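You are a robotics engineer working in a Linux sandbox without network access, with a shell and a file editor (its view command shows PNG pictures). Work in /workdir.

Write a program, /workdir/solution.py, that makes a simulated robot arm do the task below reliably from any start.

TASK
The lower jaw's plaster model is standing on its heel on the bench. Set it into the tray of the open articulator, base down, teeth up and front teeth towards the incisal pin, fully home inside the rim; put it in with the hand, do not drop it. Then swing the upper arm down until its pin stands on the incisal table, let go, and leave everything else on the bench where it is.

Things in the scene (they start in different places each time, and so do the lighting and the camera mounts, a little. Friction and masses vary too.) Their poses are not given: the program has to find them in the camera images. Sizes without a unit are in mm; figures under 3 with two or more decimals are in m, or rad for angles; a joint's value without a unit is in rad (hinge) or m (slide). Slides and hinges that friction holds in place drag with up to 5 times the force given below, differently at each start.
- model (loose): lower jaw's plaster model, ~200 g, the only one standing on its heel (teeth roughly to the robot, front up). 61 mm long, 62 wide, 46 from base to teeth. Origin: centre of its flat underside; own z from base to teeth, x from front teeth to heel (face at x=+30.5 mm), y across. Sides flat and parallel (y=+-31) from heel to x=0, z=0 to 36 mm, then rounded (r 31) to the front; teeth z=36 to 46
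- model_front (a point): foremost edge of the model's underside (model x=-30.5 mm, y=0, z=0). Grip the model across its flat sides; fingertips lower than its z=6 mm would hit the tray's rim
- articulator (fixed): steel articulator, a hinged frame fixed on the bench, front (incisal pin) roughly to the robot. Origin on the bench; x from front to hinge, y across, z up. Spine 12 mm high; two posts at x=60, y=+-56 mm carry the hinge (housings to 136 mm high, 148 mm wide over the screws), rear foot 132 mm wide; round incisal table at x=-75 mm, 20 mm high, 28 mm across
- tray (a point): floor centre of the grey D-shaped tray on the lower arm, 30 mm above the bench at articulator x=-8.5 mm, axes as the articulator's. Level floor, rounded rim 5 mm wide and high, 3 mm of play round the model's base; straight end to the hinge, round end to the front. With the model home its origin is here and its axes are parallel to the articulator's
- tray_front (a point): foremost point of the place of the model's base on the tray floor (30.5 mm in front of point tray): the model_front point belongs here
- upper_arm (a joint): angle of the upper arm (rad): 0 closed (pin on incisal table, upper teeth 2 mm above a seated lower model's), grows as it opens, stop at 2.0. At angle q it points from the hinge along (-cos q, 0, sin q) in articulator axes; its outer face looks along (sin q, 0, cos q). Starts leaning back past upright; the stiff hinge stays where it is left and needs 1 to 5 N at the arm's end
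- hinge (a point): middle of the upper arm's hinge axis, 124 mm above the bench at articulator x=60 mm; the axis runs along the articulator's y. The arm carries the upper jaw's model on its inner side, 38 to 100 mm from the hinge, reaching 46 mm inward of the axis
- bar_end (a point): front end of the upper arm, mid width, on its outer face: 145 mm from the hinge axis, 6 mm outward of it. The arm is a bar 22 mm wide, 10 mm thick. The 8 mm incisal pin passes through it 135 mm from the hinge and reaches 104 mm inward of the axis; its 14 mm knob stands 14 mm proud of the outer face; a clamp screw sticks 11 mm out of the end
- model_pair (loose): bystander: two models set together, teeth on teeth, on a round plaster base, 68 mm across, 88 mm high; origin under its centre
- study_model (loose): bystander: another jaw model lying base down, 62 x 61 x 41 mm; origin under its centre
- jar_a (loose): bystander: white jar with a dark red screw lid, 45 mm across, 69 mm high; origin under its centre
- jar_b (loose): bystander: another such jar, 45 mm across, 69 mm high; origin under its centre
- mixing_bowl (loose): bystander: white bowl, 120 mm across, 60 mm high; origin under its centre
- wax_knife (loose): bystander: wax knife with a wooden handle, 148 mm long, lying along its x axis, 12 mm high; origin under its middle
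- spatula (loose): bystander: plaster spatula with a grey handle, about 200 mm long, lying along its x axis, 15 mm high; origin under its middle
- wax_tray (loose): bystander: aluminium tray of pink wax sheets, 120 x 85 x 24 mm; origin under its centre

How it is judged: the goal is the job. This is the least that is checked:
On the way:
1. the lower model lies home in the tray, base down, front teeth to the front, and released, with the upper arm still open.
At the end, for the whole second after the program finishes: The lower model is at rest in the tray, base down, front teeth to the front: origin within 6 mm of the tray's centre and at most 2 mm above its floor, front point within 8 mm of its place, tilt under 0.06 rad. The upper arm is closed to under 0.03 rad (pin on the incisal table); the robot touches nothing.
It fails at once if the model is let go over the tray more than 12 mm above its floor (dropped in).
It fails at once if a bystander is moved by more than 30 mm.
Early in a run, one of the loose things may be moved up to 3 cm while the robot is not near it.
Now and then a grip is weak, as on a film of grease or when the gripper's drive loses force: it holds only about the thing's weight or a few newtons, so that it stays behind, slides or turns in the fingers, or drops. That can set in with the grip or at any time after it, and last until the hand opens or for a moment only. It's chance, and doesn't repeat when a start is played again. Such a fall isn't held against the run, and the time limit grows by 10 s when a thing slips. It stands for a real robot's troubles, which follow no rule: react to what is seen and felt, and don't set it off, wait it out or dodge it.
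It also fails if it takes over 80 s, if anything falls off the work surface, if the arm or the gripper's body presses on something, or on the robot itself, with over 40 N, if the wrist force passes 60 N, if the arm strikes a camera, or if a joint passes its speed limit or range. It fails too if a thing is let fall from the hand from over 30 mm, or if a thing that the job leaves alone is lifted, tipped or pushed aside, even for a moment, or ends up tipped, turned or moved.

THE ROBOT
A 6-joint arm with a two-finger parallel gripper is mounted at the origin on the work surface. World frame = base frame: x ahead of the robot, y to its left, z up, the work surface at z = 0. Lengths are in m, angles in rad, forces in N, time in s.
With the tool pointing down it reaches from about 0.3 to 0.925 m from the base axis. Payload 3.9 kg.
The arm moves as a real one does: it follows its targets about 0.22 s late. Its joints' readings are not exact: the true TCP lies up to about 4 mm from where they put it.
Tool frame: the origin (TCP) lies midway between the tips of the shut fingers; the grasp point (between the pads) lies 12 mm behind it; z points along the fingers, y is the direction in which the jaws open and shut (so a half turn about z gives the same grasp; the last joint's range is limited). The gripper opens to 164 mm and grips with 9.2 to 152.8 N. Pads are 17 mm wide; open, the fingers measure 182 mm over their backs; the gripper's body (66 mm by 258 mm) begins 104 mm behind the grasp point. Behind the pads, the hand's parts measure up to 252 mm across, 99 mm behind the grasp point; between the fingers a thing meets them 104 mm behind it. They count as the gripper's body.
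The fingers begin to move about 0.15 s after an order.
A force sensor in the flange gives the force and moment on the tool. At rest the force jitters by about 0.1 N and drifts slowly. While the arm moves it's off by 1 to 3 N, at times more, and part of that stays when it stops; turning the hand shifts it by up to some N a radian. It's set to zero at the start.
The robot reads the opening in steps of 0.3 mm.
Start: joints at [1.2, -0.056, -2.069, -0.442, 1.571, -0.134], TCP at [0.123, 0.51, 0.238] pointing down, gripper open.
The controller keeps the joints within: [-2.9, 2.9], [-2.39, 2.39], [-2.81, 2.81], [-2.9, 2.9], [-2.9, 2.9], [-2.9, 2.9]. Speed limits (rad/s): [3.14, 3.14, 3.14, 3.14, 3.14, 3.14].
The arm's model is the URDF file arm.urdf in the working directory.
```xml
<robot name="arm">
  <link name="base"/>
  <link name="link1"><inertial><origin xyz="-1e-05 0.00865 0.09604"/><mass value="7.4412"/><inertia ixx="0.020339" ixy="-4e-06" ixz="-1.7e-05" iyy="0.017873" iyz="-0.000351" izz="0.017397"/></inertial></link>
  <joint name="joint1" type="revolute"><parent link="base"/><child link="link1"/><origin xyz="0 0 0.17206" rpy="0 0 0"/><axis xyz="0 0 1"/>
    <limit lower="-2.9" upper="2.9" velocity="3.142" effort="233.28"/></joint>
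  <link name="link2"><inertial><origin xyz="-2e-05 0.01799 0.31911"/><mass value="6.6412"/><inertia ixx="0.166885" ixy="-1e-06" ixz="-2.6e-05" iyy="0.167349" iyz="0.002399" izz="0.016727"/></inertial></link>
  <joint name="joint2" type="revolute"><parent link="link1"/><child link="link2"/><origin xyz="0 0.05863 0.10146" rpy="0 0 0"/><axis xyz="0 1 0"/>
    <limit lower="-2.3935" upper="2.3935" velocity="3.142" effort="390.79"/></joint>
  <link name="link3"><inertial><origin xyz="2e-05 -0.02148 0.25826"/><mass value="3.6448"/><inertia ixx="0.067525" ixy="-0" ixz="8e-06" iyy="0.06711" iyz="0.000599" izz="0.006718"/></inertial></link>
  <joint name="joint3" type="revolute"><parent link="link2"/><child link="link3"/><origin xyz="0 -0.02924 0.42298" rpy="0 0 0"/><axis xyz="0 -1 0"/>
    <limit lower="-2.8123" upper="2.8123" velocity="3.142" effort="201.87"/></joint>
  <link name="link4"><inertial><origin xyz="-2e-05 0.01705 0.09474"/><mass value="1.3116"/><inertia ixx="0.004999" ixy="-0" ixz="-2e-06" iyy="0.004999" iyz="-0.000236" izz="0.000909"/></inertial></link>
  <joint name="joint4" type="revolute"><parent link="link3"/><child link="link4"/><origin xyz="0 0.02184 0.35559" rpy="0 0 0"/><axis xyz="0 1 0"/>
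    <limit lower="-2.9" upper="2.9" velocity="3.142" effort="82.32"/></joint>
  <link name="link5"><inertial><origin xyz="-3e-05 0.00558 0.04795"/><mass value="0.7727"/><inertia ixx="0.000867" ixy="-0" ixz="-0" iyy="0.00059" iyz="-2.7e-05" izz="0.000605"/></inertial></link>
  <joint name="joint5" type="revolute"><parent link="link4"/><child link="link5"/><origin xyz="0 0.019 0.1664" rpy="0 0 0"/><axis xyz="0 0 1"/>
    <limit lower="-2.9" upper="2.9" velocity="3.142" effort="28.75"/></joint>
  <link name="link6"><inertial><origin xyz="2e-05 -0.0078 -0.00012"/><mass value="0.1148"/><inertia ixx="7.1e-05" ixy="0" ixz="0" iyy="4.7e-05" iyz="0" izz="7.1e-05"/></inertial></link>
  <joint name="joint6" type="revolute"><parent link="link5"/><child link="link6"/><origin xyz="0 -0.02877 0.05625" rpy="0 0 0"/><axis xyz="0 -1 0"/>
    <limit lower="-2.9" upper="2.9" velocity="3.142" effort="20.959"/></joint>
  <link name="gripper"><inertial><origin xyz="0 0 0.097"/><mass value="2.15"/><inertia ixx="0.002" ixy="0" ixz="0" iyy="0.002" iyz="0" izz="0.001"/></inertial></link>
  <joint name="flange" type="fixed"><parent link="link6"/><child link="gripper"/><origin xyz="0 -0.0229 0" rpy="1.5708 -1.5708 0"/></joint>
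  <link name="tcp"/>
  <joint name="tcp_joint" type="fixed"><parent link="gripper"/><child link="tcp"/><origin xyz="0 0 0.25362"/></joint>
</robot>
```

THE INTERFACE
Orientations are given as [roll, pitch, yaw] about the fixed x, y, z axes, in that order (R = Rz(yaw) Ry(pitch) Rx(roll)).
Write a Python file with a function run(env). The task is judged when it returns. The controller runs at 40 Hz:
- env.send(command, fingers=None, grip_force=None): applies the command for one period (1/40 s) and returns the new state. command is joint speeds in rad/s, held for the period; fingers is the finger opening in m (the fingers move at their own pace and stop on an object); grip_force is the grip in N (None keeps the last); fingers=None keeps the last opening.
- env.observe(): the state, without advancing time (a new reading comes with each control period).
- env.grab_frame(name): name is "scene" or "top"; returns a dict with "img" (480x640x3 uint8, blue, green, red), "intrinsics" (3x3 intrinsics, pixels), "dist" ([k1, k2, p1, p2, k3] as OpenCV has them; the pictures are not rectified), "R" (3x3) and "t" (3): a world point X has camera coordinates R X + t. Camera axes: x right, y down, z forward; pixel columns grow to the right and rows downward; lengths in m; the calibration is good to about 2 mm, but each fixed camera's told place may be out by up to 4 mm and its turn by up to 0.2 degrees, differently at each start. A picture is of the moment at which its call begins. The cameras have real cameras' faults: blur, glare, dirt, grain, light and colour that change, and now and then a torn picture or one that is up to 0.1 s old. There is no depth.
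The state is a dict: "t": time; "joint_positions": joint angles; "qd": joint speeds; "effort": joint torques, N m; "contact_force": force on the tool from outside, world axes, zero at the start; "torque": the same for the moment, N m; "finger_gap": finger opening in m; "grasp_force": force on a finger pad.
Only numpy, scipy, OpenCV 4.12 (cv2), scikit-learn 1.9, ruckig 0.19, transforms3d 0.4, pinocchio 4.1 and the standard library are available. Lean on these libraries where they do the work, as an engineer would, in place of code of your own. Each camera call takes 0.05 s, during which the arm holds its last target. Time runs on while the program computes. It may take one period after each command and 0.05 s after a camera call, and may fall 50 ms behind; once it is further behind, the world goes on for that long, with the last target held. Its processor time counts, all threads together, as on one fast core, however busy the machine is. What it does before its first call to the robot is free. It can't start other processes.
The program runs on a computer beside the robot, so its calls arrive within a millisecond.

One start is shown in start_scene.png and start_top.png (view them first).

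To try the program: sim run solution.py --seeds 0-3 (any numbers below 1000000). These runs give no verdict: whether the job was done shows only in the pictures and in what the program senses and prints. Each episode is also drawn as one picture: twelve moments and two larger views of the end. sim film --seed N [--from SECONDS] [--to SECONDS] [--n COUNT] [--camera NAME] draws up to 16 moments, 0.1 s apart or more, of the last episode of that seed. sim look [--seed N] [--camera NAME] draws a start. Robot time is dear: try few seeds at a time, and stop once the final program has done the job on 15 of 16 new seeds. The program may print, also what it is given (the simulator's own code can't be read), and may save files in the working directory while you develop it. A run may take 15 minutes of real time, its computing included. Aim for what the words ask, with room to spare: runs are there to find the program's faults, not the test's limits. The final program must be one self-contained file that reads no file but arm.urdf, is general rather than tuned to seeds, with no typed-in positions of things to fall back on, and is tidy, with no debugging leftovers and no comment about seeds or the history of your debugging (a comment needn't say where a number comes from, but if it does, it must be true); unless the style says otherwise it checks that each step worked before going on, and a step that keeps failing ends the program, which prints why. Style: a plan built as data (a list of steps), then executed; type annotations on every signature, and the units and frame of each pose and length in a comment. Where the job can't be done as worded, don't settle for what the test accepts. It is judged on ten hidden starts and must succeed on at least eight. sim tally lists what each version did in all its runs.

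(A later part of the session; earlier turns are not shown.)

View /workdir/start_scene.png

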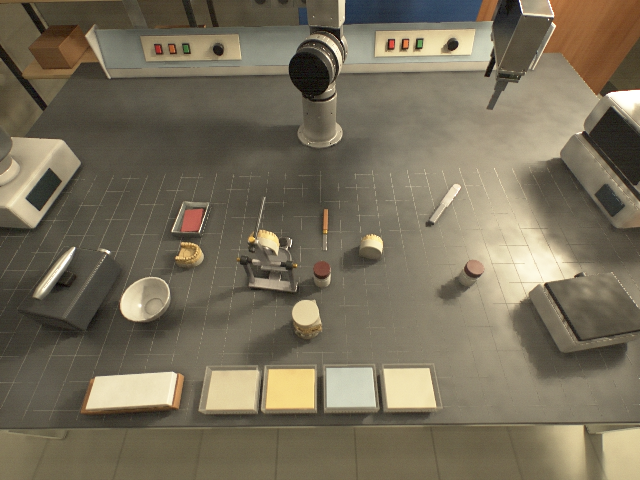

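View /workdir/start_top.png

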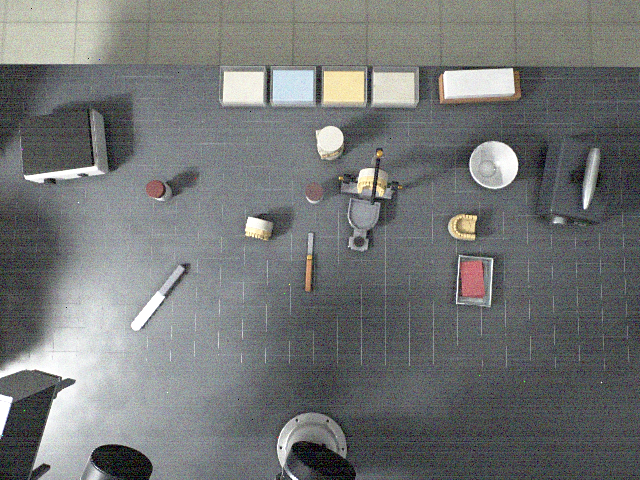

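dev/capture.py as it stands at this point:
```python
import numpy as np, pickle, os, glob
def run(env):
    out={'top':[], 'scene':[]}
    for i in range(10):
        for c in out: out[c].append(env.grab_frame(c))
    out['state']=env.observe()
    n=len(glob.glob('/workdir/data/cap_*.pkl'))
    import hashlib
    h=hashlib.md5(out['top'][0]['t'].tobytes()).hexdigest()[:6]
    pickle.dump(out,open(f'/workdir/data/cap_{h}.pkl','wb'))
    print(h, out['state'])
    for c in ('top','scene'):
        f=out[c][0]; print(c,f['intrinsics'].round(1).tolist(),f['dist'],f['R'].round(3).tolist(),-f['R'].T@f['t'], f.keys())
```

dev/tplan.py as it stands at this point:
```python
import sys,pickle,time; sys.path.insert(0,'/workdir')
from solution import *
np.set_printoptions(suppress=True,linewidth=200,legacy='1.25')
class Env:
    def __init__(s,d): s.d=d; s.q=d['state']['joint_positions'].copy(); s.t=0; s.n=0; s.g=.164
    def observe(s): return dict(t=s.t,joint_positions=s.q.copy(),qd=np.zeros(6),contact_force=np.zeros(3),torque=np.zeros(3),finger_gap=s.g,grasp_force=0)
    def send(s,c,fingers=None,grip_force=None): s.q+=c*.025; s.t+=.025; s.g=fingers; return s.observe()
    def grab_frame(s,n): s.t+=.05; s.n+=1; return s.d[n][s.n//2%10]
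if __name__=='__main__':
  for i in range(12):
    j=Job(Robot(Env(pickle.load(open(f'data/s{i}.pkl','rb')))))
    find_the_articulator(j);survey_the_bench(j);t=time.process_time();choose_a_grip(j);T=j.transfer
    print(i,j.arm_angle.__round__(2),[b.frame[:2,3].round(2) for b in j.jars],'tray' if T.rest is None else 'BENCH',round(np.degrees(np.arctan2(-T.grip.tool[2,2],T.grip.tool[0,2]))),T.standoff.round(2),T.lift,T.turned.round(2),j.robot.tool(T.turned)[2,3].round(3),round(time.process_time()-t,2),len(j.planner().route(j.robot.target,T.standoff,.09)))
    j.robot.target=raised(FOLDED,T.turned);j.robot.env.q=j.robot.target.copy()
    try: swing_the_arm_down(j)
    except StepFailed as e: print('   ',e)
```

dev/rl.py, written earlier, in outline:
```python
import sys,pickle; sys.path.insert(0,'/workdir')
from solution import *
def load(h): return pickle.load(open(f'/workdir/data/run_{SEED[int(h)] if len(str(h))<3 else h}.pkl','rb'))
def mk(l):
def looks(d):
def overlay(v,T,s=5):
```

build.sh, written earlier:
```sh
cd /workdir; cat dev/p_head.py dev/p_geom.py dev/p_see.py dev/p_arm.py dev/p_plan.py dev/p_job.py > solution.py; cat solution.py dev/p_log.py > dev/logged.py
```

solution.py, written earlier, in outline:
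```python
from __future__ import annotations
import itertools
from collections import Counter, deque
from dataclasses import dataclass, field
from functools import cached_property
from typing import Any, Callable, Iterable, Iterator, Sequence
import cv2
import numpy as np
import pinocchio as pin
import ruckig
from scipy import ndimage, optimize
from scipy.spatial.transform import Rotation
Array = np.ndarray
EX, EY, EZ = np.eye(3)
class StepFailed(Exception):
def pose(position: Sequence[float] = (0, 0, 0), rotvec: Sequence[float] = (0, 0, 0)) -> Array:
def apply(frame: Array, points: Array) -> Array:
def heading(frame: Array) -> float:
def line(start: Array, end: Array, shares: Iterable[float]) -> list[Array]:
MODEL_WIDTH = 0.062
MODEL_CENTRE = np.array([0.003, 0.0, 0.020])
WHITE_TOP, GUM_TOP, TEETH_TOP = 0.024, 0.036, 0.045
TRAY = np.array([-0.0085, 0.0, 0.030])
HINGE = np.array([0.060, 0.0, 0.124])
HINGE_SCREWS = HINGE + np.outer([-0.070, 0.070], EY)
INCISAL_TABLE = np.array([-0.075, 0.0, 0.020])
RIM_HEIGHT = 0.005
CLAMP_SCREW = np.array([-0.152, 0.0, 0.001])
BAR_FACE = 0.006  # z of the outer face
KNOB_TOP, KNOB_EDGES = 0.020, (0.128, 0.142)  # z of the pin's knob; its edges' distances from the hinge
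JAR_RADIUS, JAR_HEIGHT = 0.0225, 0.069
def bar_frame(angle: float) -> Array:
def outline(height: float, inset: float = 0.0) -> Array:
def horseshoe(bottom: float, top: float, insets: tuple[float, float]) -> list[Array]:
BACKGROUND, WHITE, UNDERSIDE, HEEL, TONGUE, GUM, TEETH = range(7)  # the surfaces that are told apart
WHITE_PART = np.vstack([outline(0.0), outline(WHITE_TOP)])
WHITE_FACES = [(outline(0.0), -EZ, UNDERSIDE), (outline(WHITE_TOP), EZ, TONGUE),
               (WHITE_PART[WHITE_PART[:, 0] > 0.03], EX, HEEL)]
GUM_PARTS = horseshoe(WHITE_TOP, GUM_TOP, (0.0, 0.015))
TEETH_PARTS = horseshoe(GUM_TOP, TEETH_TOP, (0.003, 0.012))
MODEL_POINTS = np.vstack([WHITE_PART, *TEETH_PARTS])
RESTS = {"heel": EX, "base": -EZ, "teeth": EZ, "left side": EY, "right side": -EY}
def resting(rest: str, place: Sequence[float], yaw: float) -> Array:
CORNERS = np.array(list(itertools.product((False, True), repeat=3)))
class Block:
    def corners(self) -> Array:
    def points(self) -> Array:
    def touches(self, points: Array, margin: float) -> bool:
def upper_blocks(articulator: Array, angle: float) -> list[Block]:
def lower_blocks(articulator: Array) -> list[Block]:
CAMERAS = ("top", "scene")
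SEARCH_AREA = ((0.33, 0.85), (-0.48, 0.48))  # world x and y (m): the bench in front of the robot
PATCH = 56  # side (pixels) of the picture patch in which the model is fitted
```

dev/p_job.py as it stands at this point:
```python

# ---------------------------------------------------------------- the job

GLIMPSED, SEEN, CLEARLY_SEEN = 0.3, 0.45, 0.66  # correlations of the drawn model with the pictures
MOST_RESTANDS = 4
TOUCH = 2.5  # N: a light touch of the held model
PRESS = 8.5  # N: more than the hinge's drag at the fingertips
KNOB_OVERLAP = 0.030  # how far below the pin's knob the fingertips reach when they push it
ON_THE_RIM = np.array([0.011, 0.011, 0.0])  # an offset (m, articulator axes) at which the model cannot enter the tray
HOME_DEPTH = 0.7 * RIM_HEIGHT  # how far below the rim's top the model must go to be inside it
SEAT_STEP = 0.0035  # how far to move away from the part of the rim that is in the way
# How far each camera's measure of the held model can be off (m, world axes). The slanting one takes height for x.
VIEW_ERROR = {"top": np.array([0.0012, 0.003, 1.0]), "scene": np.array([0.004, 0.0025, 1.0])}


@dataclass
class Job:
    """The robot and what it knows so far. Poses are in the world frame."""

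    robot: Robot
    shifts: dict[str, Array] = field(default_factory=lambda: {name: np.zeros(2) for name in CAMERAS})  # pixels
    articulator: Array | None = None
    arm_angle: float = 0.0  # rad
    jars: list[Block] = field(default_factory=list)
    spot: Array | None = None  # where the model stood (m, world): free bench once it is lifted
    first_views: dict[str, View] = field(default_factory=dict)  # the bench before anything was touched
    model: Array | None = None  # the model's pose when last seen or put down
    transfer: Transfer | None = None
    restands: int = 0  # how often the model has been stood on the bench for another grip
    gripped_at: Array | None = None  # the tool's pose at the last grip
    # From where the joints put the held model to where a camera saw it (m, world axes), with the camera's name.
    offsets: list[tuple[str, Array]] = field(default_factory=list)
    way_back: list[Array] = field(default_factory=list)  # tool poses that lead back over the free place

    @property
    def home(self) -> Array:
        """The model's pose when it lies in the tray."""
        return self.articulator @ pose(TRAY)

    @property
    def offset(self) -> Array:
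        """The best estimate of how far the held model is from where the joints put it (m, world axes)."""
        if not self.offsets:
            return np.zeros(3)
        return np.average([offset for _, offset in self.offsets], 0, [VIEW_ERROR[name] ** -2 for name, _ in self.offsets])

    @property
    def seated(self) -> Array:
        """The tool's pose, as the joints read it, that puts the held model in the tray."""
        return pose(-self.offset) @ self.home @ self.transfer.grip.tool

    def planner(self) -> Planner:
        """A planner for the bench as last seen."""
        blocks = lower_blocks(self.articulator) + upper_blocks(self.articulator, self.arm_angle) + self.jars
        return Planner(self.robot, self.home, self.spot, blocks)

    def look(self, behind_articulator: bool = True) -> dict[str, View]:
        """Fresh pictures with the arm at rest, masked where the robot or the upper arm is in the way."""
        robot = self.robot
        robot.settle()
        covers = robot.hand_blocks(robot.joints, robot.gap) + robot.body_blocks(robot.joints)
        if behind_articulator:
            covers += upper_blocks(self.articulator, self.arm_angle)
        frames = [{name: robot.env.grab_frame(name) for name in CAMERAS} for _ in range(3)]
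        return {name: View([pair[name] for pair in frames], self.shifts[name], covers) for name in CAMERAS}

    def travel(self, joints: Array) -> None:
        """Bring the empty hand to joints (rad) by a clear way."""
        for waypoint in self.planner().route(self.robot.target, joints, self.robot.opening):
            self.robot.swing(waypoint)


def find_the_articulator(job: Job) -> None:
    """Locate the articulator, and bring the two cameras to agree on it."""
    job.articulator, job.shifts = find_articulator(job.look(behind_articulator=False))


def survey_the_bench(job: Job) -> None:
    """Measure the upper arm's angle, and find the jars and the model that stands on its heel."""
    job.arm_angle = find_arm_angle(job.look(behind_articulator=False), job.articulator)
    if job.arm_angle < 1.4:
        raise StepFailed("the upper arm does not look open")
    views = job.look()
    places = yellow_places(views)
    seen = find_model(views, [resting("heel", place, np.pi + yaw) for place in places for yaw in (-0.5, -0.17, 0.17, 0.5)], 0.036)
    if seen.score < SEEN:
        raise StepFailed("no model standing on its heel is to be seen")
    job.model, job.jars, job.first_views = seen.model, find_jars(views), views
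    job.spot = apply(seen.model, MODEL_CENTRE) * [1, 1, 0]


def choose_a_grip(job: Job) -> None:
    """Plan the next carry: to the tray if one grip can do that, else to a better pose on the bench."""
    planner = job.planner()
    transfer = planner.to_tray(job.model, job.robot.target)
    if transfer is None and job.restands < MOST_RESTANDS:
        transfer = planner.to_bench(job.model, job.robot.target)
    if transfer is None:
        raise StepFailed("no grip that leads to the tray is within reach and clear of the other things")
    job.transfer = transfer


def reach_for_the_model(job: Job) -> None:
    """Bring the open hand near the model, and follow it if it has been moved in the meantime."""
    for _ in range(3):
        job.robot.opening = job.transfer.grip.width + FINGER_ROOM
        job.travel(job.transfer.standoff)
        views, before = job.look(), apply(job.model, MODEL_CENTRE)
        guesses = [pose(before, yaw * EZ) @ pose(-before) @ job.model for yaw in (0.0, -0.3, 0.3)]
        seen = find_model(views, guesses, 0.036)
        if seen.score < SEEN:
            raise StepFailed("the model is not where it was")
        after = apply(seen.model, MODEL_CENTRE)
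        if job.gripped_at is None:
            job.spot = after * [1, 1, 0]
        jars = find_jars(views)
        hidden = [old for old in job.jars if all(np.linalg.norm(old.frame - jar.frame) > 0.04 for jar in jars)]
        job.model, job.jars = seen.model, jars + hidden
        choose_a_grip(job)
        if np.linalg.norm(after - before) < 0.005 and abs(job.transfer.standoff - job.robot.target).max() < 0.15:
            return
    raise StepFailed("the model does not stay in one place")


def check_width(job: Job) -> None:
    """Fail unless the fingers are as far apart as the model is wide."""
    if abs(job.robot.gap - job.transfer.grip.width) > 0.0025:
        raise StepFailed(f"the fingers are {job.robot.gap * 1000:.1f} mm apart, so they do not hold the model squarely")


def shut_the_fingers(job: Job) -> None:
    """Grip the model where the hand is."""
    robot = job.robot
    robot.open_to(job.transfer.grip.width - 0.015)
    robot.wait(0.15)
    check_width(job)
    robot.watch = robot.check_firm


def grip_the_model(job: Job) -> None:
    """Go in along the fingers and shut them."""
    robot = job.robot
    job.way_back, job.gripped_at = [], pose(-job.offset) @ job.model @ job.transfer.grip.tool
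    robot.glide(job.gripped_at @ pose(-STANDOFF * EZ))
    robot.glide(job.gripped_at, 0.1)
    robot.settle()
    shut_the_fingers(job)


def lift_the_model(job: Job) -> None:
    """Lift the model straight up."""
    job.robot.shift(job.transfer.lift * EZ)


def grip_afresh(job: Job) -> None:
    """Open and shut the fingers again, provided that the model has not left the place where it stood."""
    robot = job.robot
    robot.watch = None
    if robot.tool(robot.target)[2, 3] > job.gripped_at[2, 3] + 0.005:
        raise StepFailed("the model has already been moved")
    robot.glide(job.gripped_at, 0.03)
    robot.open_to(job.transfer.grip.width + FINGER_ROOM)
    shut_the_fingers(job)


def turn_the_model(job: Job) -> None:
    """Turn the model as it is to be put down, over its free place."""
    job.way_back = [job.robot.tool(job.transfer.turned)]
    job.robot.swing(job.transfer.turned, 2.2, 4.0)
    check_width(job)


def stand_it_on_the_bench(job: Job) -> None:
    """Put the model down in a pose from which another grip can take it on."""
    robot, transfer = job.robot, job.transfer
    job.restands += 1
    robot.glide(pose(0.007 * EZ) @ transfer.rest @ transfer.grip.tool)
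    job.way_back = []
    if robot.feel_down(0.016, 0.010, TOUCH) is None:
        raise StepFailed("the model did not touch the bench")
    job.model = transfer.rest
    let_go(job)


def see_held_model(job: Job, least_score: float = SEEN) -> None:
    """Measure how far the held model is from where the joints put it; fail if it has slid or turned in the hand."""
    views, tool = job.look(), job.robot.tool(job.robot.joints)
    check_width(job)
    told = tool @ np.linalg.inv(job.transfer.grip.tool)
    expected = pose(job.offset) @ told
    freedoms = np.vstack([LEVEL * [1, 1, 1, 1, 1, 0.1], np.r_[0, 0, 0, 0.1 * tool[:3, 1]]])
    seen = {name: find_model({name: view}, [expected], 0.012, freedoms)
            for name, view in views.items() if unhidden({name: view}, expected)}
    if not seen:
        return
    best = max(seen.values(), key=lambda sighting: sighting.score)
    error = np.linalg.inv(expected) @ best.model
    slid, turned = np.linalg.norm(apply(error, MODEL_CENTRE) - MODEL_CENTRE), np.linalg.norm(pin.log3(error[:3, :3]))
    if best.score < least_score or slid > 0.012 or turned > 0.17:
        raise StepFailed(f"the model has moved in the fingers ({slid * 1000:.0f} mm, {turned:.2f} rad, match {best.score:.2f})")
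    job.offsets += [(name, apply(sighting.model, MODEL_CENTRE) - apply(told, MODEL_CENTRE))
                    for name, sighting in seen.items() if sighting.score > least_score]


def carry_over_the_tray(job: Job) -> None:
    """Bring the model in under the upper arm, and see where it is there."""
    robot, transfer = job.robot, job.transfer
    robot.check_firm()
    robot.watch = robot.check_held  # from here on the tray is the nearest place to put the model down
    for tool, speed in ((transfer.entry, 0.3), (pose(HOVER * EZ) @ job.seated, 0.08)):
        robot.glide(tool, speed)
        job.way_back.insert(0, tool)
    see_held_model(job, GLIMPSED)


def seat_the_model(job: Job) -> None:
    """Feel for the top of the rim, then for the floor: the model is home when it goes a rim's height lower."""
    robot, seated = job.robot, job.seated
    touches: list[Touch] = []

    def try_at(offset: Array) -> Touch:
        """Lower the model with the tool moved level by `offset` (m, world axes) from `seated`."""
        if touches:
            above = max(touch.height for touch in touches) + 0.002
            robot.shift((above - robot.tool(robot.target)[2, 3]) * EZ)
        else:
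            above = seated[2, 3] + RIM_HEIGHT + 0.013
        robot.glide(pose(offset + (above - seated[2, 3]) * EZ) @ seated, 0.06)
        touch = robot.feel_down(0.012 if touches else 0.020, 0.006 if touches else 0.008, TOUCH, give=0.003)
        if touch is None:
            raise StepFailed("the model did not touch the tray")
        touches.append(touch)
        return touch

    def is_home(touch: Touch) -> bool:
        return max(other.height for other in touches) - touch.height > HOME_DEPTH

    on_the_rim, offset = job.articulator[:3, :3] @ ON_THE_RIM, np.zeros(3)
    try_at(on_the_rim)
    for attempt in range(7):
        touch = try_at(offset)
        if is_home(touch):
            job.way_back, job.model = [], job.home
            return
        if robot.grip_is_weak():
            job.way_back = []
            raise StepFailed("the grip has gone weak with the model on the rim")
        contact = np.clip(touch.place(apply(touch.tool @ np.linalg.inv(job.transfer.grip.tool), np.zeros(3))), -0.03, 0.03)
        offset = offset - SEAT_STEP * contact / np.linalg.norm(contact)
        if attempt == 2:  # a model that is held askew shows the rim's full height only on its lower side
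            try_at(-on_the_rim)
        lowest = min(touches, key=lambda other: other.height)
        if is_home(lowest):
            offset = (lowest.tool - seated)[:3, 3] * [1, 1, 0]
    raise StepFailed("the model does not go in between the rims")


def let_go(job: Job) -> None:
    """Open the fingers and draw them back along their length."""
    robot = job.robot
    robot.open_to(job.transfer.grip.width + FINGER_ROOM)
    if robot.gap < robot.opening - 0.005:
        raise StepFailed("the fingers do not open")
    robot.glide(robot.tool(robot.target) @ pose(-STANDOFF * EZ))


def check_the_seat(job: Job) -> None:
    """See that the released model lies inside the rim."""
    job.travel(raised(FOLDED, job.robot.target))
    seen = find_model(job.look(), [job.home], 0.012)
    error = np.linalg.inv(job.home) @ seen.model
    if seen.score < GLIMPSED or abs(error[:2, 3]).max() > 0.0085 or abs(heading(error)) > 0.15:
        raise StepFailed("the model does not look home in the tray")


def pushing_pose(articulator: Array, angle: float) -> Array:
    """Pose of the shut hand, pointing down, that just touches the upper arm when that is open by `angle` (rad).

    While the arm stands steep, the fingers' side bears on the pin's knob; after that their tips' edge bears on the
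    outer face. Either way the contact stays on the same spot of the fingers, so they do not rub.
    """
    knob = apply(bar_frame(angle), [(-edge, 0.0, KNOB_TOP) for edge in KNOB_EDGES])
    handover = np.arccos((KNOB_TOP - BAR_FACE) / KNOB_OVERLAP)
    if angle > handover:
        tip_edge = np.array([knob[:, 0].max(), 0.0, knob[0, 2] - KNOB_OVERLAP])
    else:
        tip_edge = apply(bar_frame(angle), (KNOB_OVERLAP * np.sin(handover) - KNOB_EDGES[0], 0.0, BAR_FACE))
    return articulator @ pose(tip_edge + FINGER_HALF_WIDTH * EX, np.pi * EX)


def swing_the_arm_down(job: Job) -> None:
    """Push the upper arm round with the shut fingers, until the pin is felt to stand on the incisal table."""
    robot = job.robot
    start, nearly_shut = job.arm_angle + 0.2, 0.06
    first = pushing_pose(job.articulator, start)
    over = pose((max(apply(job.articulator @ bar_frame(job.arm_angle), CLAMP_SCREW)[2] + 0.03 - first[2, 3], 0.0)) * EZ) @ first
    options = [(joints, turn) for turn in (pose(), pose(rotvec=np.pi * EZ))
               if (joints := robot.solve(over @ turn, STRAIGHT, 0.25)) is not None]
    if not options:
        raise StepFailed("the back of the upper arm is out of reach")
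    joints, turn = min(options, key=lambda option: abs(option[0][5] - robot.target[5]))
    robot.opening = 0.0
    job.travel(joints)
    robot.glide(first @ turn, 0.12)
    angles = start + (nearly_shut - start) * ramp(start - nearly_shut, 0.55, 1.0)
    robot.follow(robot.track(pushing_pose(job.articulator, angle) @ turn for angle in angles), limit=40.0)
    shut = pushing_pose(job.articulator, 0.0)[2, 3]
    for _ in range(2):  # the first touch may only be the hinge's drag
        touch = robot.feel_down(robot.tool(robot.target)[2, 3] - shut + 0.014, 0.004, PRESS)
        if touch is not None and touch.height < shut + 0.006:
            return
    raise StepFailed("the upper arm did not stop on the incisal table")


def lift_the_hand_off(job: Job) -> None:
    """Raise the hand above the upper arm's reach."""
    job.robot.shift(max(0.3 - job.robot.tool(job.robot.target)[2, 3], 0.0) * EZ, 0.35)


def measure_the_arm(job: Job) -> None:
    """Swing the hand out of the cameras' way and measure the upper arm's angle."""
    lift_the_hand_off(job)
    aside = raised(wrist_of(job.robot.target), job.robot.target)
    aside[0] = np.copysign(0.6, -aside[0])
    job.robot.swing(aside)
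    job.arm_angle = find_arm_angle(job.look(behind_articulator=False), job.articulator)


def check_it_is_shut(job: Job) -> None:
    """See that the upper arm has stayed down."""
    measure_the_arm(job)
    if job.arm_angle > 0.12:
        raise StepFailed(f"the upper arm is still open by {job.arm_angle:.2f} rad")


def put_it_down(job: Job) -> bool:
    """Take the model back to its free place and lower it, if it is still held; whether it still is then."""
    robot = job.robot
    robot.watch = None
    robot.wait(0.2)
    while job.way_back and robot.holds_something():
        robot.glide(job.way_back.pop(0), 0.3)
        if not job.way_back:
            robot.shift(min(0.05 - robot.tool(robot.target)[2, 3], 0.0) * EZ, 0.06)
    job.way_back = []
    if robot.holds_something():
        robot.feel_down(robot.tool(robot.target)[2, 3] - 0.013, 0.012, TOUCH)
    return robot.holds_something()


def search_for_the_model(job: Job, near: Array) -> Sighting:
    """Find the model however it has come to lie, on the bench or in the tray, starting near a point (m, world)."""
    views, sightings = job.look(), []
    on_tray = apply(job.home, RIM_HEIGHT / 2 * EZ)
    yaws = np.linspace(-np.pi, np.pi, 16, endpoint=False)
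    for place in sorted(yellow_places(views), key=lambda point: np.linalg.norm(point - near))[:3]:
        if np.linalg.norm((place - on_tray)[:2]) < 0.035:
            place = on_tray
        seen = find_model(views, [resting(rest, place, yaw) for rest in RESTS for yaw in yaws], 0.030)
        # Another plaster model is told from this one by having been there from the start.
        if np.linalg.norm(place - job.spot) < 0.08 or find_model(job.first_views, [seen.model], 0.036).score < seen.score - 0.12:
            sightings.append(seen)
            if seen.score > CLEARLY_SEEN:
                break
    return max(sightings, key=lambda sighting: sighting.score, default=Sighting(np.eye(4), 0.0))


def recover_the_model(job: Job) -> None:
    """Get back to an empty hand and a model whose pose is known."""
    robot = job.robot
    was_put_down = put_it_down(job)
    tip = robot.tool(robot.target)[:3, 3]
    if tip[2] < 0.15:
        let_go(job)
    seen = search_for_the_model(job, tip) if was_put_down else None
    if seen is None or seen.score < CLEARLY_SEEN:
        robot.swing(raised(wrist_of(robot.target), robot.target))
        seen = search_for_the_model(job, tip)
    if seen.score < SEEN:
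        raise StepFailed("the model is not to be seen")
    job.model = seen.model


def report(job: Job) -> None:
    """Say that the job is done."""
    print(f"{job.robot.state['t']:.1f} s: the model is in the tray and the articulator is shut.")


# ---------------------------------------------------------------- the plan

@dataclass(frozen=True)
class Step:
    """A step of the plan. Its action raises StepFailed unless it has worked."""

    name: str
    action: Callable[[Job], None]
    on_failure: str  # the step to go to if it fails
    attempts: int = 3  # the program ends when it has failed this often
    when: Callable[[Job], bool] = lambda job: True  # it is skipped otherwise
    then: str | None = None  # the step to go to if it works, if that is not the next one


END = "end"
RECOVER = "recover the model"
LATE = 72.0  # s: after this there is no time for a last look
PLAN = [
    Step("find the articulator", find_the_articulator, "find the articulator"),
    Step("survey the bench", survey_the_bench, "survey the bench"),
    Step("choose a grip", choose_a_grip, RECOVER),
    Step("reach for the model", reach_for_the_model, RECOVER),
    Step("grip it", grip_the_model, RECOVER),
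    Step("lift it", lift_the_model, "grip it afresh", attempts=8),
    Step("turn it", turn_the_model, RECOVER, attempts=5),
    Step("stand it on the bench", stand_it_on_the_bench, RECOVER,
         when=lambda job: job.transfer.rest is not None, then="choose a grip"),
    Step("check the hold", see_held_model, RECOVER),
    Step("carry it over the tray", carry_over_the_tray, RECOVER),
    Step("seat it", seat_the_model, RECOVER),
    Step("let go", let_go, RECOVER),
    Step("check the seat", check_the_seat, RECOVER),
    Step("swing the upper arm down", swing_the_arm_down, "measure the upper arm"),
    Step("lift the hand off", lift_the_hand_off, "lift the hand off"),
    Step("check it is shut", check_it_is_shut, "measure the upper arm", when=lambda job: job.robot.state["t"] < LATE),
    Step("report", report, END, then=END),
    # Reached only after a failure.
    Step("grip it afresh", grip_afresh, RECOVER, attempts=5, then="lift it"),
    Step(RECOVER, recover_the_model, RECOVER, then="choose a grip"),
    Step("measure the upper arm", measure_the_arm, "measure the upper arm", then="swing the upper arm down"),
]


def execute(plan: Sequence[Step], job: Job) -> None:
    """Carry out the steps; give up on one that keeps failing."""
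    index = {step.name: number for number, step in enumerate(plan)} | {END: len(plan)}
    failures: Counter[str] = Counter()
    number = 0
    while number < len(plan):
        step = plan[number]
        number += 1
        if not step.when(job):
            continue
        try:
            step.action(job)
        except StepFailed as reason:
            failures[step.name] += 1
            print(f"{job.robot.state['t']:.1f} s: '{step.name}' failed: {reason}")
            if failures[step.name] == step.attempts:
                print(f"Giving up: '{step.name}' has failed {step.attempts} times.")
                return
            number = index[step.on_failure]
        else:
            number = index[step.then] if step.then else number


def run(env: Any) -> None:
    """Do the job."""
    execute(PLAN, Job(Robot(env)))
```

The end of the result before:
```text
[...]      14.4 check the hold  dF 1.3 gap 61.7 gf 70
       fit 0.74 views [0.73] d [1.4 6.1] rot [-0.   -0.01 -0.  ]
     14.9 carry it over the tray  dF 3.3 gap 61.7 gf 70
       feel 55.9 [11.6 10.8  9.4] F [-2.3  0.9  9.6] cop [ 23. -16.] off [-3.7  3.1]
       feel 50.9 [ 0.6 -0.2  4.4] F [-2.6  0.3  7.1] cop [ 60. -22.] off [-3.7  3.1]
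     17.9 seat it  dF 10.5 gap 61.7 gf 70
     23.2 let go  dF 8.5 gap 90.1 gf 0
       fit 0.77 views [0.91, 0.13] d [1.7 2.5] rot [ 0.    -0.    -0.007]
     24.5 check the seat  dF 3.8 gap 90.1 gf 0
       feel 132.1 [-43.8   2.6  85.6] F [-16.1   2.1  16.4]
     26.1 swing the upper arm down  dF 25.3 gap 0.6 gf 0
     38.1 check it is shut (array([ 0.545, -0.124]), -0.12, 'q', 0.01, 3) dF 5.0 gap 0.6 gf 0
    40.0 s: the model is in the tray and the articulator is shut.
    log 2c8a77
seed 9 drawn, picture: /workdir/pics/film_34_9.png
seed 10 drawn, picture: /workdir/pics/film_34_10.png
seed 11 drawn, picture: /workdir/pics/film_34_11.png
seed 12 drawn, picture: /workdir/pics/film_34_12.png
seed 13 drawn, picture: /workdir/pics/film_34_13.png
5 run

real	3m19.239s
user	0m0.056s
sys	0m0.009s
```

```bash
cd /workdir; python3 - <<'E'
exec(open('dev/sub.py').read())
sub('p_job.py',("find_model(job.look(), [job.home], 0.012)","find_model(job.look(), [job.home], 0.016)"),("> 0.0085 or abs(heading(error)) > 0.15","> 0.010 or abs(heading(error)) > 0.2"))
E
sh dev/build.sh; mkdir -p data/c; cat > dev/capture.py <<'E'
import pickle, hashlib
def run(env):
    out={c:[env.grab_frame(c) for _ in range(3)] for c in ('top','scene')}; out['state']=env.observe()
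    h=hashlib.md5(out['top'][0]['t'].tobytes()).hexdigest()[:6]
    pickle.dump(out,open(f'/workdir/data/c/{h}.pkl','wb'))
E
sim run dev/capture.py --seeds 100-129 | tail -1
cat > dev/t10.py <<'E'
import sys,glob; sys.path.insert(0,'dev')
from tplan import *
from rl import sheet
import solution as S
Env.grab_frame=lambda s,n:(setattr(s,'n',s.n+1),s.d[n][s.n//2%3])[1]
fm=S.find_model; sc=[]
S.find_model=lambda *a:(sc.append(fm(*a)),sc[-1])[1]
O=[]
for f in sorted(glob.glob('data/c/*.pkl')):
    j=Job(Robot(Env(pickle.load(open(f,'rb')))))
    try: find_the_articulator(j);survey_the_bench(j);choose_a_grip(j)
    except StepFailed as e: print(f,'FAIL',e); continue
    T=j.transfer;v=j.first_views['top'];A=j.articulator
    print(f[7:13],A[:2,3].round(3),round(heading(A),2),round(j.arm_angle,2),np.r_[j.shifts['top'],j.shifts['scene']].round(1),round(sc[-1].score,2),j.spot[:2].round(3),round(np.arctan2(-j.model[1,2],-j.model[0,2]),2),[b.frame[:2,3].round(2).tolist() for b in j.jars if abs(b.frame[1,3])<.1],'tray' if T.rest is None else 'BENCH',round(np.degrees(np.arctan2(-T.grip.tool[2,2],T.grip.tool[0,2]))))
    c=np.round(v.project(apply(A,[0.02,0,.05]))).astype(int)-60;s=2.5
    im=cv2.resize(crop(v.image,c,120),None,fx=s,fy=s,interpolation=cv2.INTER_CUBIC).clip(0,255).astype(np.uint8)
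    px=lambda p:np.round(((v.project(apply(A,p))-c+.5)*s-.5)*16).astype(np.int32)
    o=outline(.0325,-.008)+[-.0085,0,0];o[[0,-1],0]+=.008
    cv2.polylines(im,[px(o)],True,(0,0,255),1,cv2.LINE_AA,4)
    for p in px(np.vstack([HINGE_SCREWS,apply(bar_frame(j.arm_angle),[CLAMP_SCREW,[-.135,0,-.104]])])): cv2.circle(im,tuple(p.tolist()),32,(255,0,0),-1,cv2.LINE_AA,4)
    O.append(im)
sheet(O,6)
E
OMP_NUM_THREADS=1 python3 dev/t10.py
```

View /tmp/z.png

```text
30 run
078b48 [ 0.592 -0.138] 0.2 1.66 [-1.   0.3 -1.1  0.8] 0.78 [0.544 0.14 ] -0.08 [[0.61, 0.0]] tray 30
26956e [0.582 0.145] 0.04 1.61 [1.  0.3 0.9 0.8] 0.76 [ 0.559 -0.135] -0.07 [[0.63, -0.01]] tray 30
2702e7 [0.605 0.182] -0.17 1.82 [-0.8 -0.9 -1.4 -0.6] 0.82 [ 0.571 -0.191] -0.26 [[0.61, 0.01]] tray 30
35f6bb [0.586 0.155] 0.12 1.78 [0.6 0.6 0.5 1.4] 0.85 [ 0.555 -0.203] 0.23 [[0.61, 0.01]] tray 30
391708 [0.549 0.133] 0.08 1.64 [ 0.8 -0.8  0.7 -1.1] 0.83 [ 0.573 -0.198] 0.24 [[0.63, -0.01]] tray 30
4405c2 [ 0.553 -0.132] -0.16 1.79 [-0.8 -0.7 -0.9 -1.2] 0.81 [0.569 0.131] -0.11 [[0.63, 0.0]] BENCH 50
4777fc [0.545 0.138] 0.21 1.6 [-0.3 -1.9 -0.3 -2.1] 0.87 [ 0.542 -0.156] 0.16 [[0.62, 0.01]] tray 30
4df58f [0.55  0.193] 0.23 1.69 [-1.1  0.1 -1.   0.8] 0.86 [ 0.554 -0.15 ] 0.02 [[0.63, -0.01]] tray 30
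4df6d5 [ 0.605 -0.191] -0.02 1.61 [ 0.3 -0.6  0.5 -0.5] 0.85 [0.587 0.126] -0.15 [[0.62, 0.0]] tray 30
50b693 [0.541 0.2  ] 0.24 1.63 [ 1.1 -0.1  0.8 -0.2] 0.78 [ 0.529 -0.193] 0.19 [[0.62, 0.01]] tray 30
590bed [ 0.588 -0.123] 0.12 1.67 [ 1.4 -1.2  1.7 -0.7] 0.77 [0.578 0.186] 0.03 [[0.61, -0.01]] tray 30
5b299a [ 0.582 -0.186] -0.09 1.82 [ 1.6 -0.3  2.4  0.1] 0.76 [0.558 0.187] -0.01 [[0.62, 0.0]] tray 30
5bd7c8 [0.598 0.167] -0.23 1.64 [ 1.9 -0.2  1.2 -0. ] 0.84 [ 0.588 -0.158] 0.19 [[0.63, -0.0]] tray 30
5c8d31 [0.551 0.168] -0.09 1.65 [-0.1 -1.7 -0.5 -1. ] 0.85 [ 0.568 -0.162] 0.01 [[0.63, 0.0]] tray 40
68c685 [ 0.541 -0.193] 0.16 1.69 [-1.   0.4 -0.8  0.4] 0.74 [0.571 0.168] -0.07 [[0.64, 0.0]] tray 30
6cce59 [0.597 0.133] -0.06 1.73 [-0.9 -0.6 -1.1 -0.2] 0.84 [ 0.552 -0.174] -0.06 [[0.62, -0.01]] tray 30
80cf66 [0.586 0.204] 0.01 1.66 [-0.8 -1.8 -1.4 -1.8] 0.78 [ 0.548 -0.179] 0.01 [[0.63, 0.01]] tray 30
8eb152 [0.596 0.134] -0.14 1.81 [0.8 0.5 0.6 1.1] 0.85 [ 0.575 -0.156] -0.23 [[0.61, -0.01]] BENCH 30
8f190d [ 0.546 -0.153] -0.05 1.69 [-0.1 -0.4  0.1 -0.3] 0.76 [0.566 0.157] 0.15 [[0.62, -0.01]] tray 30
a762d3 [ 0.58  -0.149] 0.1 1.62 [ 0.9 -0.1  1.3 -0.2] 0.83 [0.569 0.132] 0.0 [[0.63, -0.0]] tray 30
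ab01f8 [0.549 0.191] -0.23 1.76 [-1.   0.3 -1.9  0.9] 0.86 [ 0.526 -0.155] -0.13 [[0.64, 0.01]] tray 30
ab9f28 [ 0.575 -0.198] -0.15 1.8 [-0.6 -0.1 -0.6  0.3] 0.63 [0.583 0.192] 0.24 [[0.63, 0.0]] tray 40
be0a45 [ 0.562 -0.128] 0.04 1.65 [ 0.2 -0.   0.2  0.6] 0.73 [0.587 0.15 ] -0.08 [[0.63, -0.0]] tray 30
bf742d [0.545 0.133] 0.06 1.75 [ 0.5 -1.3  0.2 -1.3] 0.83 [ 0.552 -0.116] -0.19 [[0.62, 0.01]] BENCH 30
ca4687 [ 0.554 -0.131] -0.0 1.71 [-0.1  0.6 -0.1  2. ] 0.66 [0.581 0.159] 0.13 [[0.63, -0.0]] tray 30
d175d0 [0.596 0.177] -0.18 1.78 [ 0.   0.9 -0.2  1.4] 0.85 [ 0.544 -0.137] -0.05 [[0.63, 0.0]] tray 30
db541f [0.6   0.122] 0.08 1.74 [ 0.7 -0.1  0.5 -0. ] 0.78 [ 0.561 -0.156] -0.1 [[0.61, 0.01]] tray 30
f1a6d0 [ 0.601 -0.191] 0.18 1.7 [-1.9 -1.  -1.3 -0.6] 0.68 [0.543 0.138] 0.23 [[0.64, 0.0]] tray 30
f1b8ce [0.598 0.171] -0.07 1.74 [ 1.2 -0.8  0.7 -0.7] 0.87 [ 0.535 -0.198] 0.19 [[0.63, 0.01]] tray 30
f283ed [0.599 0.158] -0.15 1.62 [ 0.1  0.1 -0.2  0.3] 0.86 [ 0.527 -0.143] 0.2 [[0.63, 0.0]] tray 40
```

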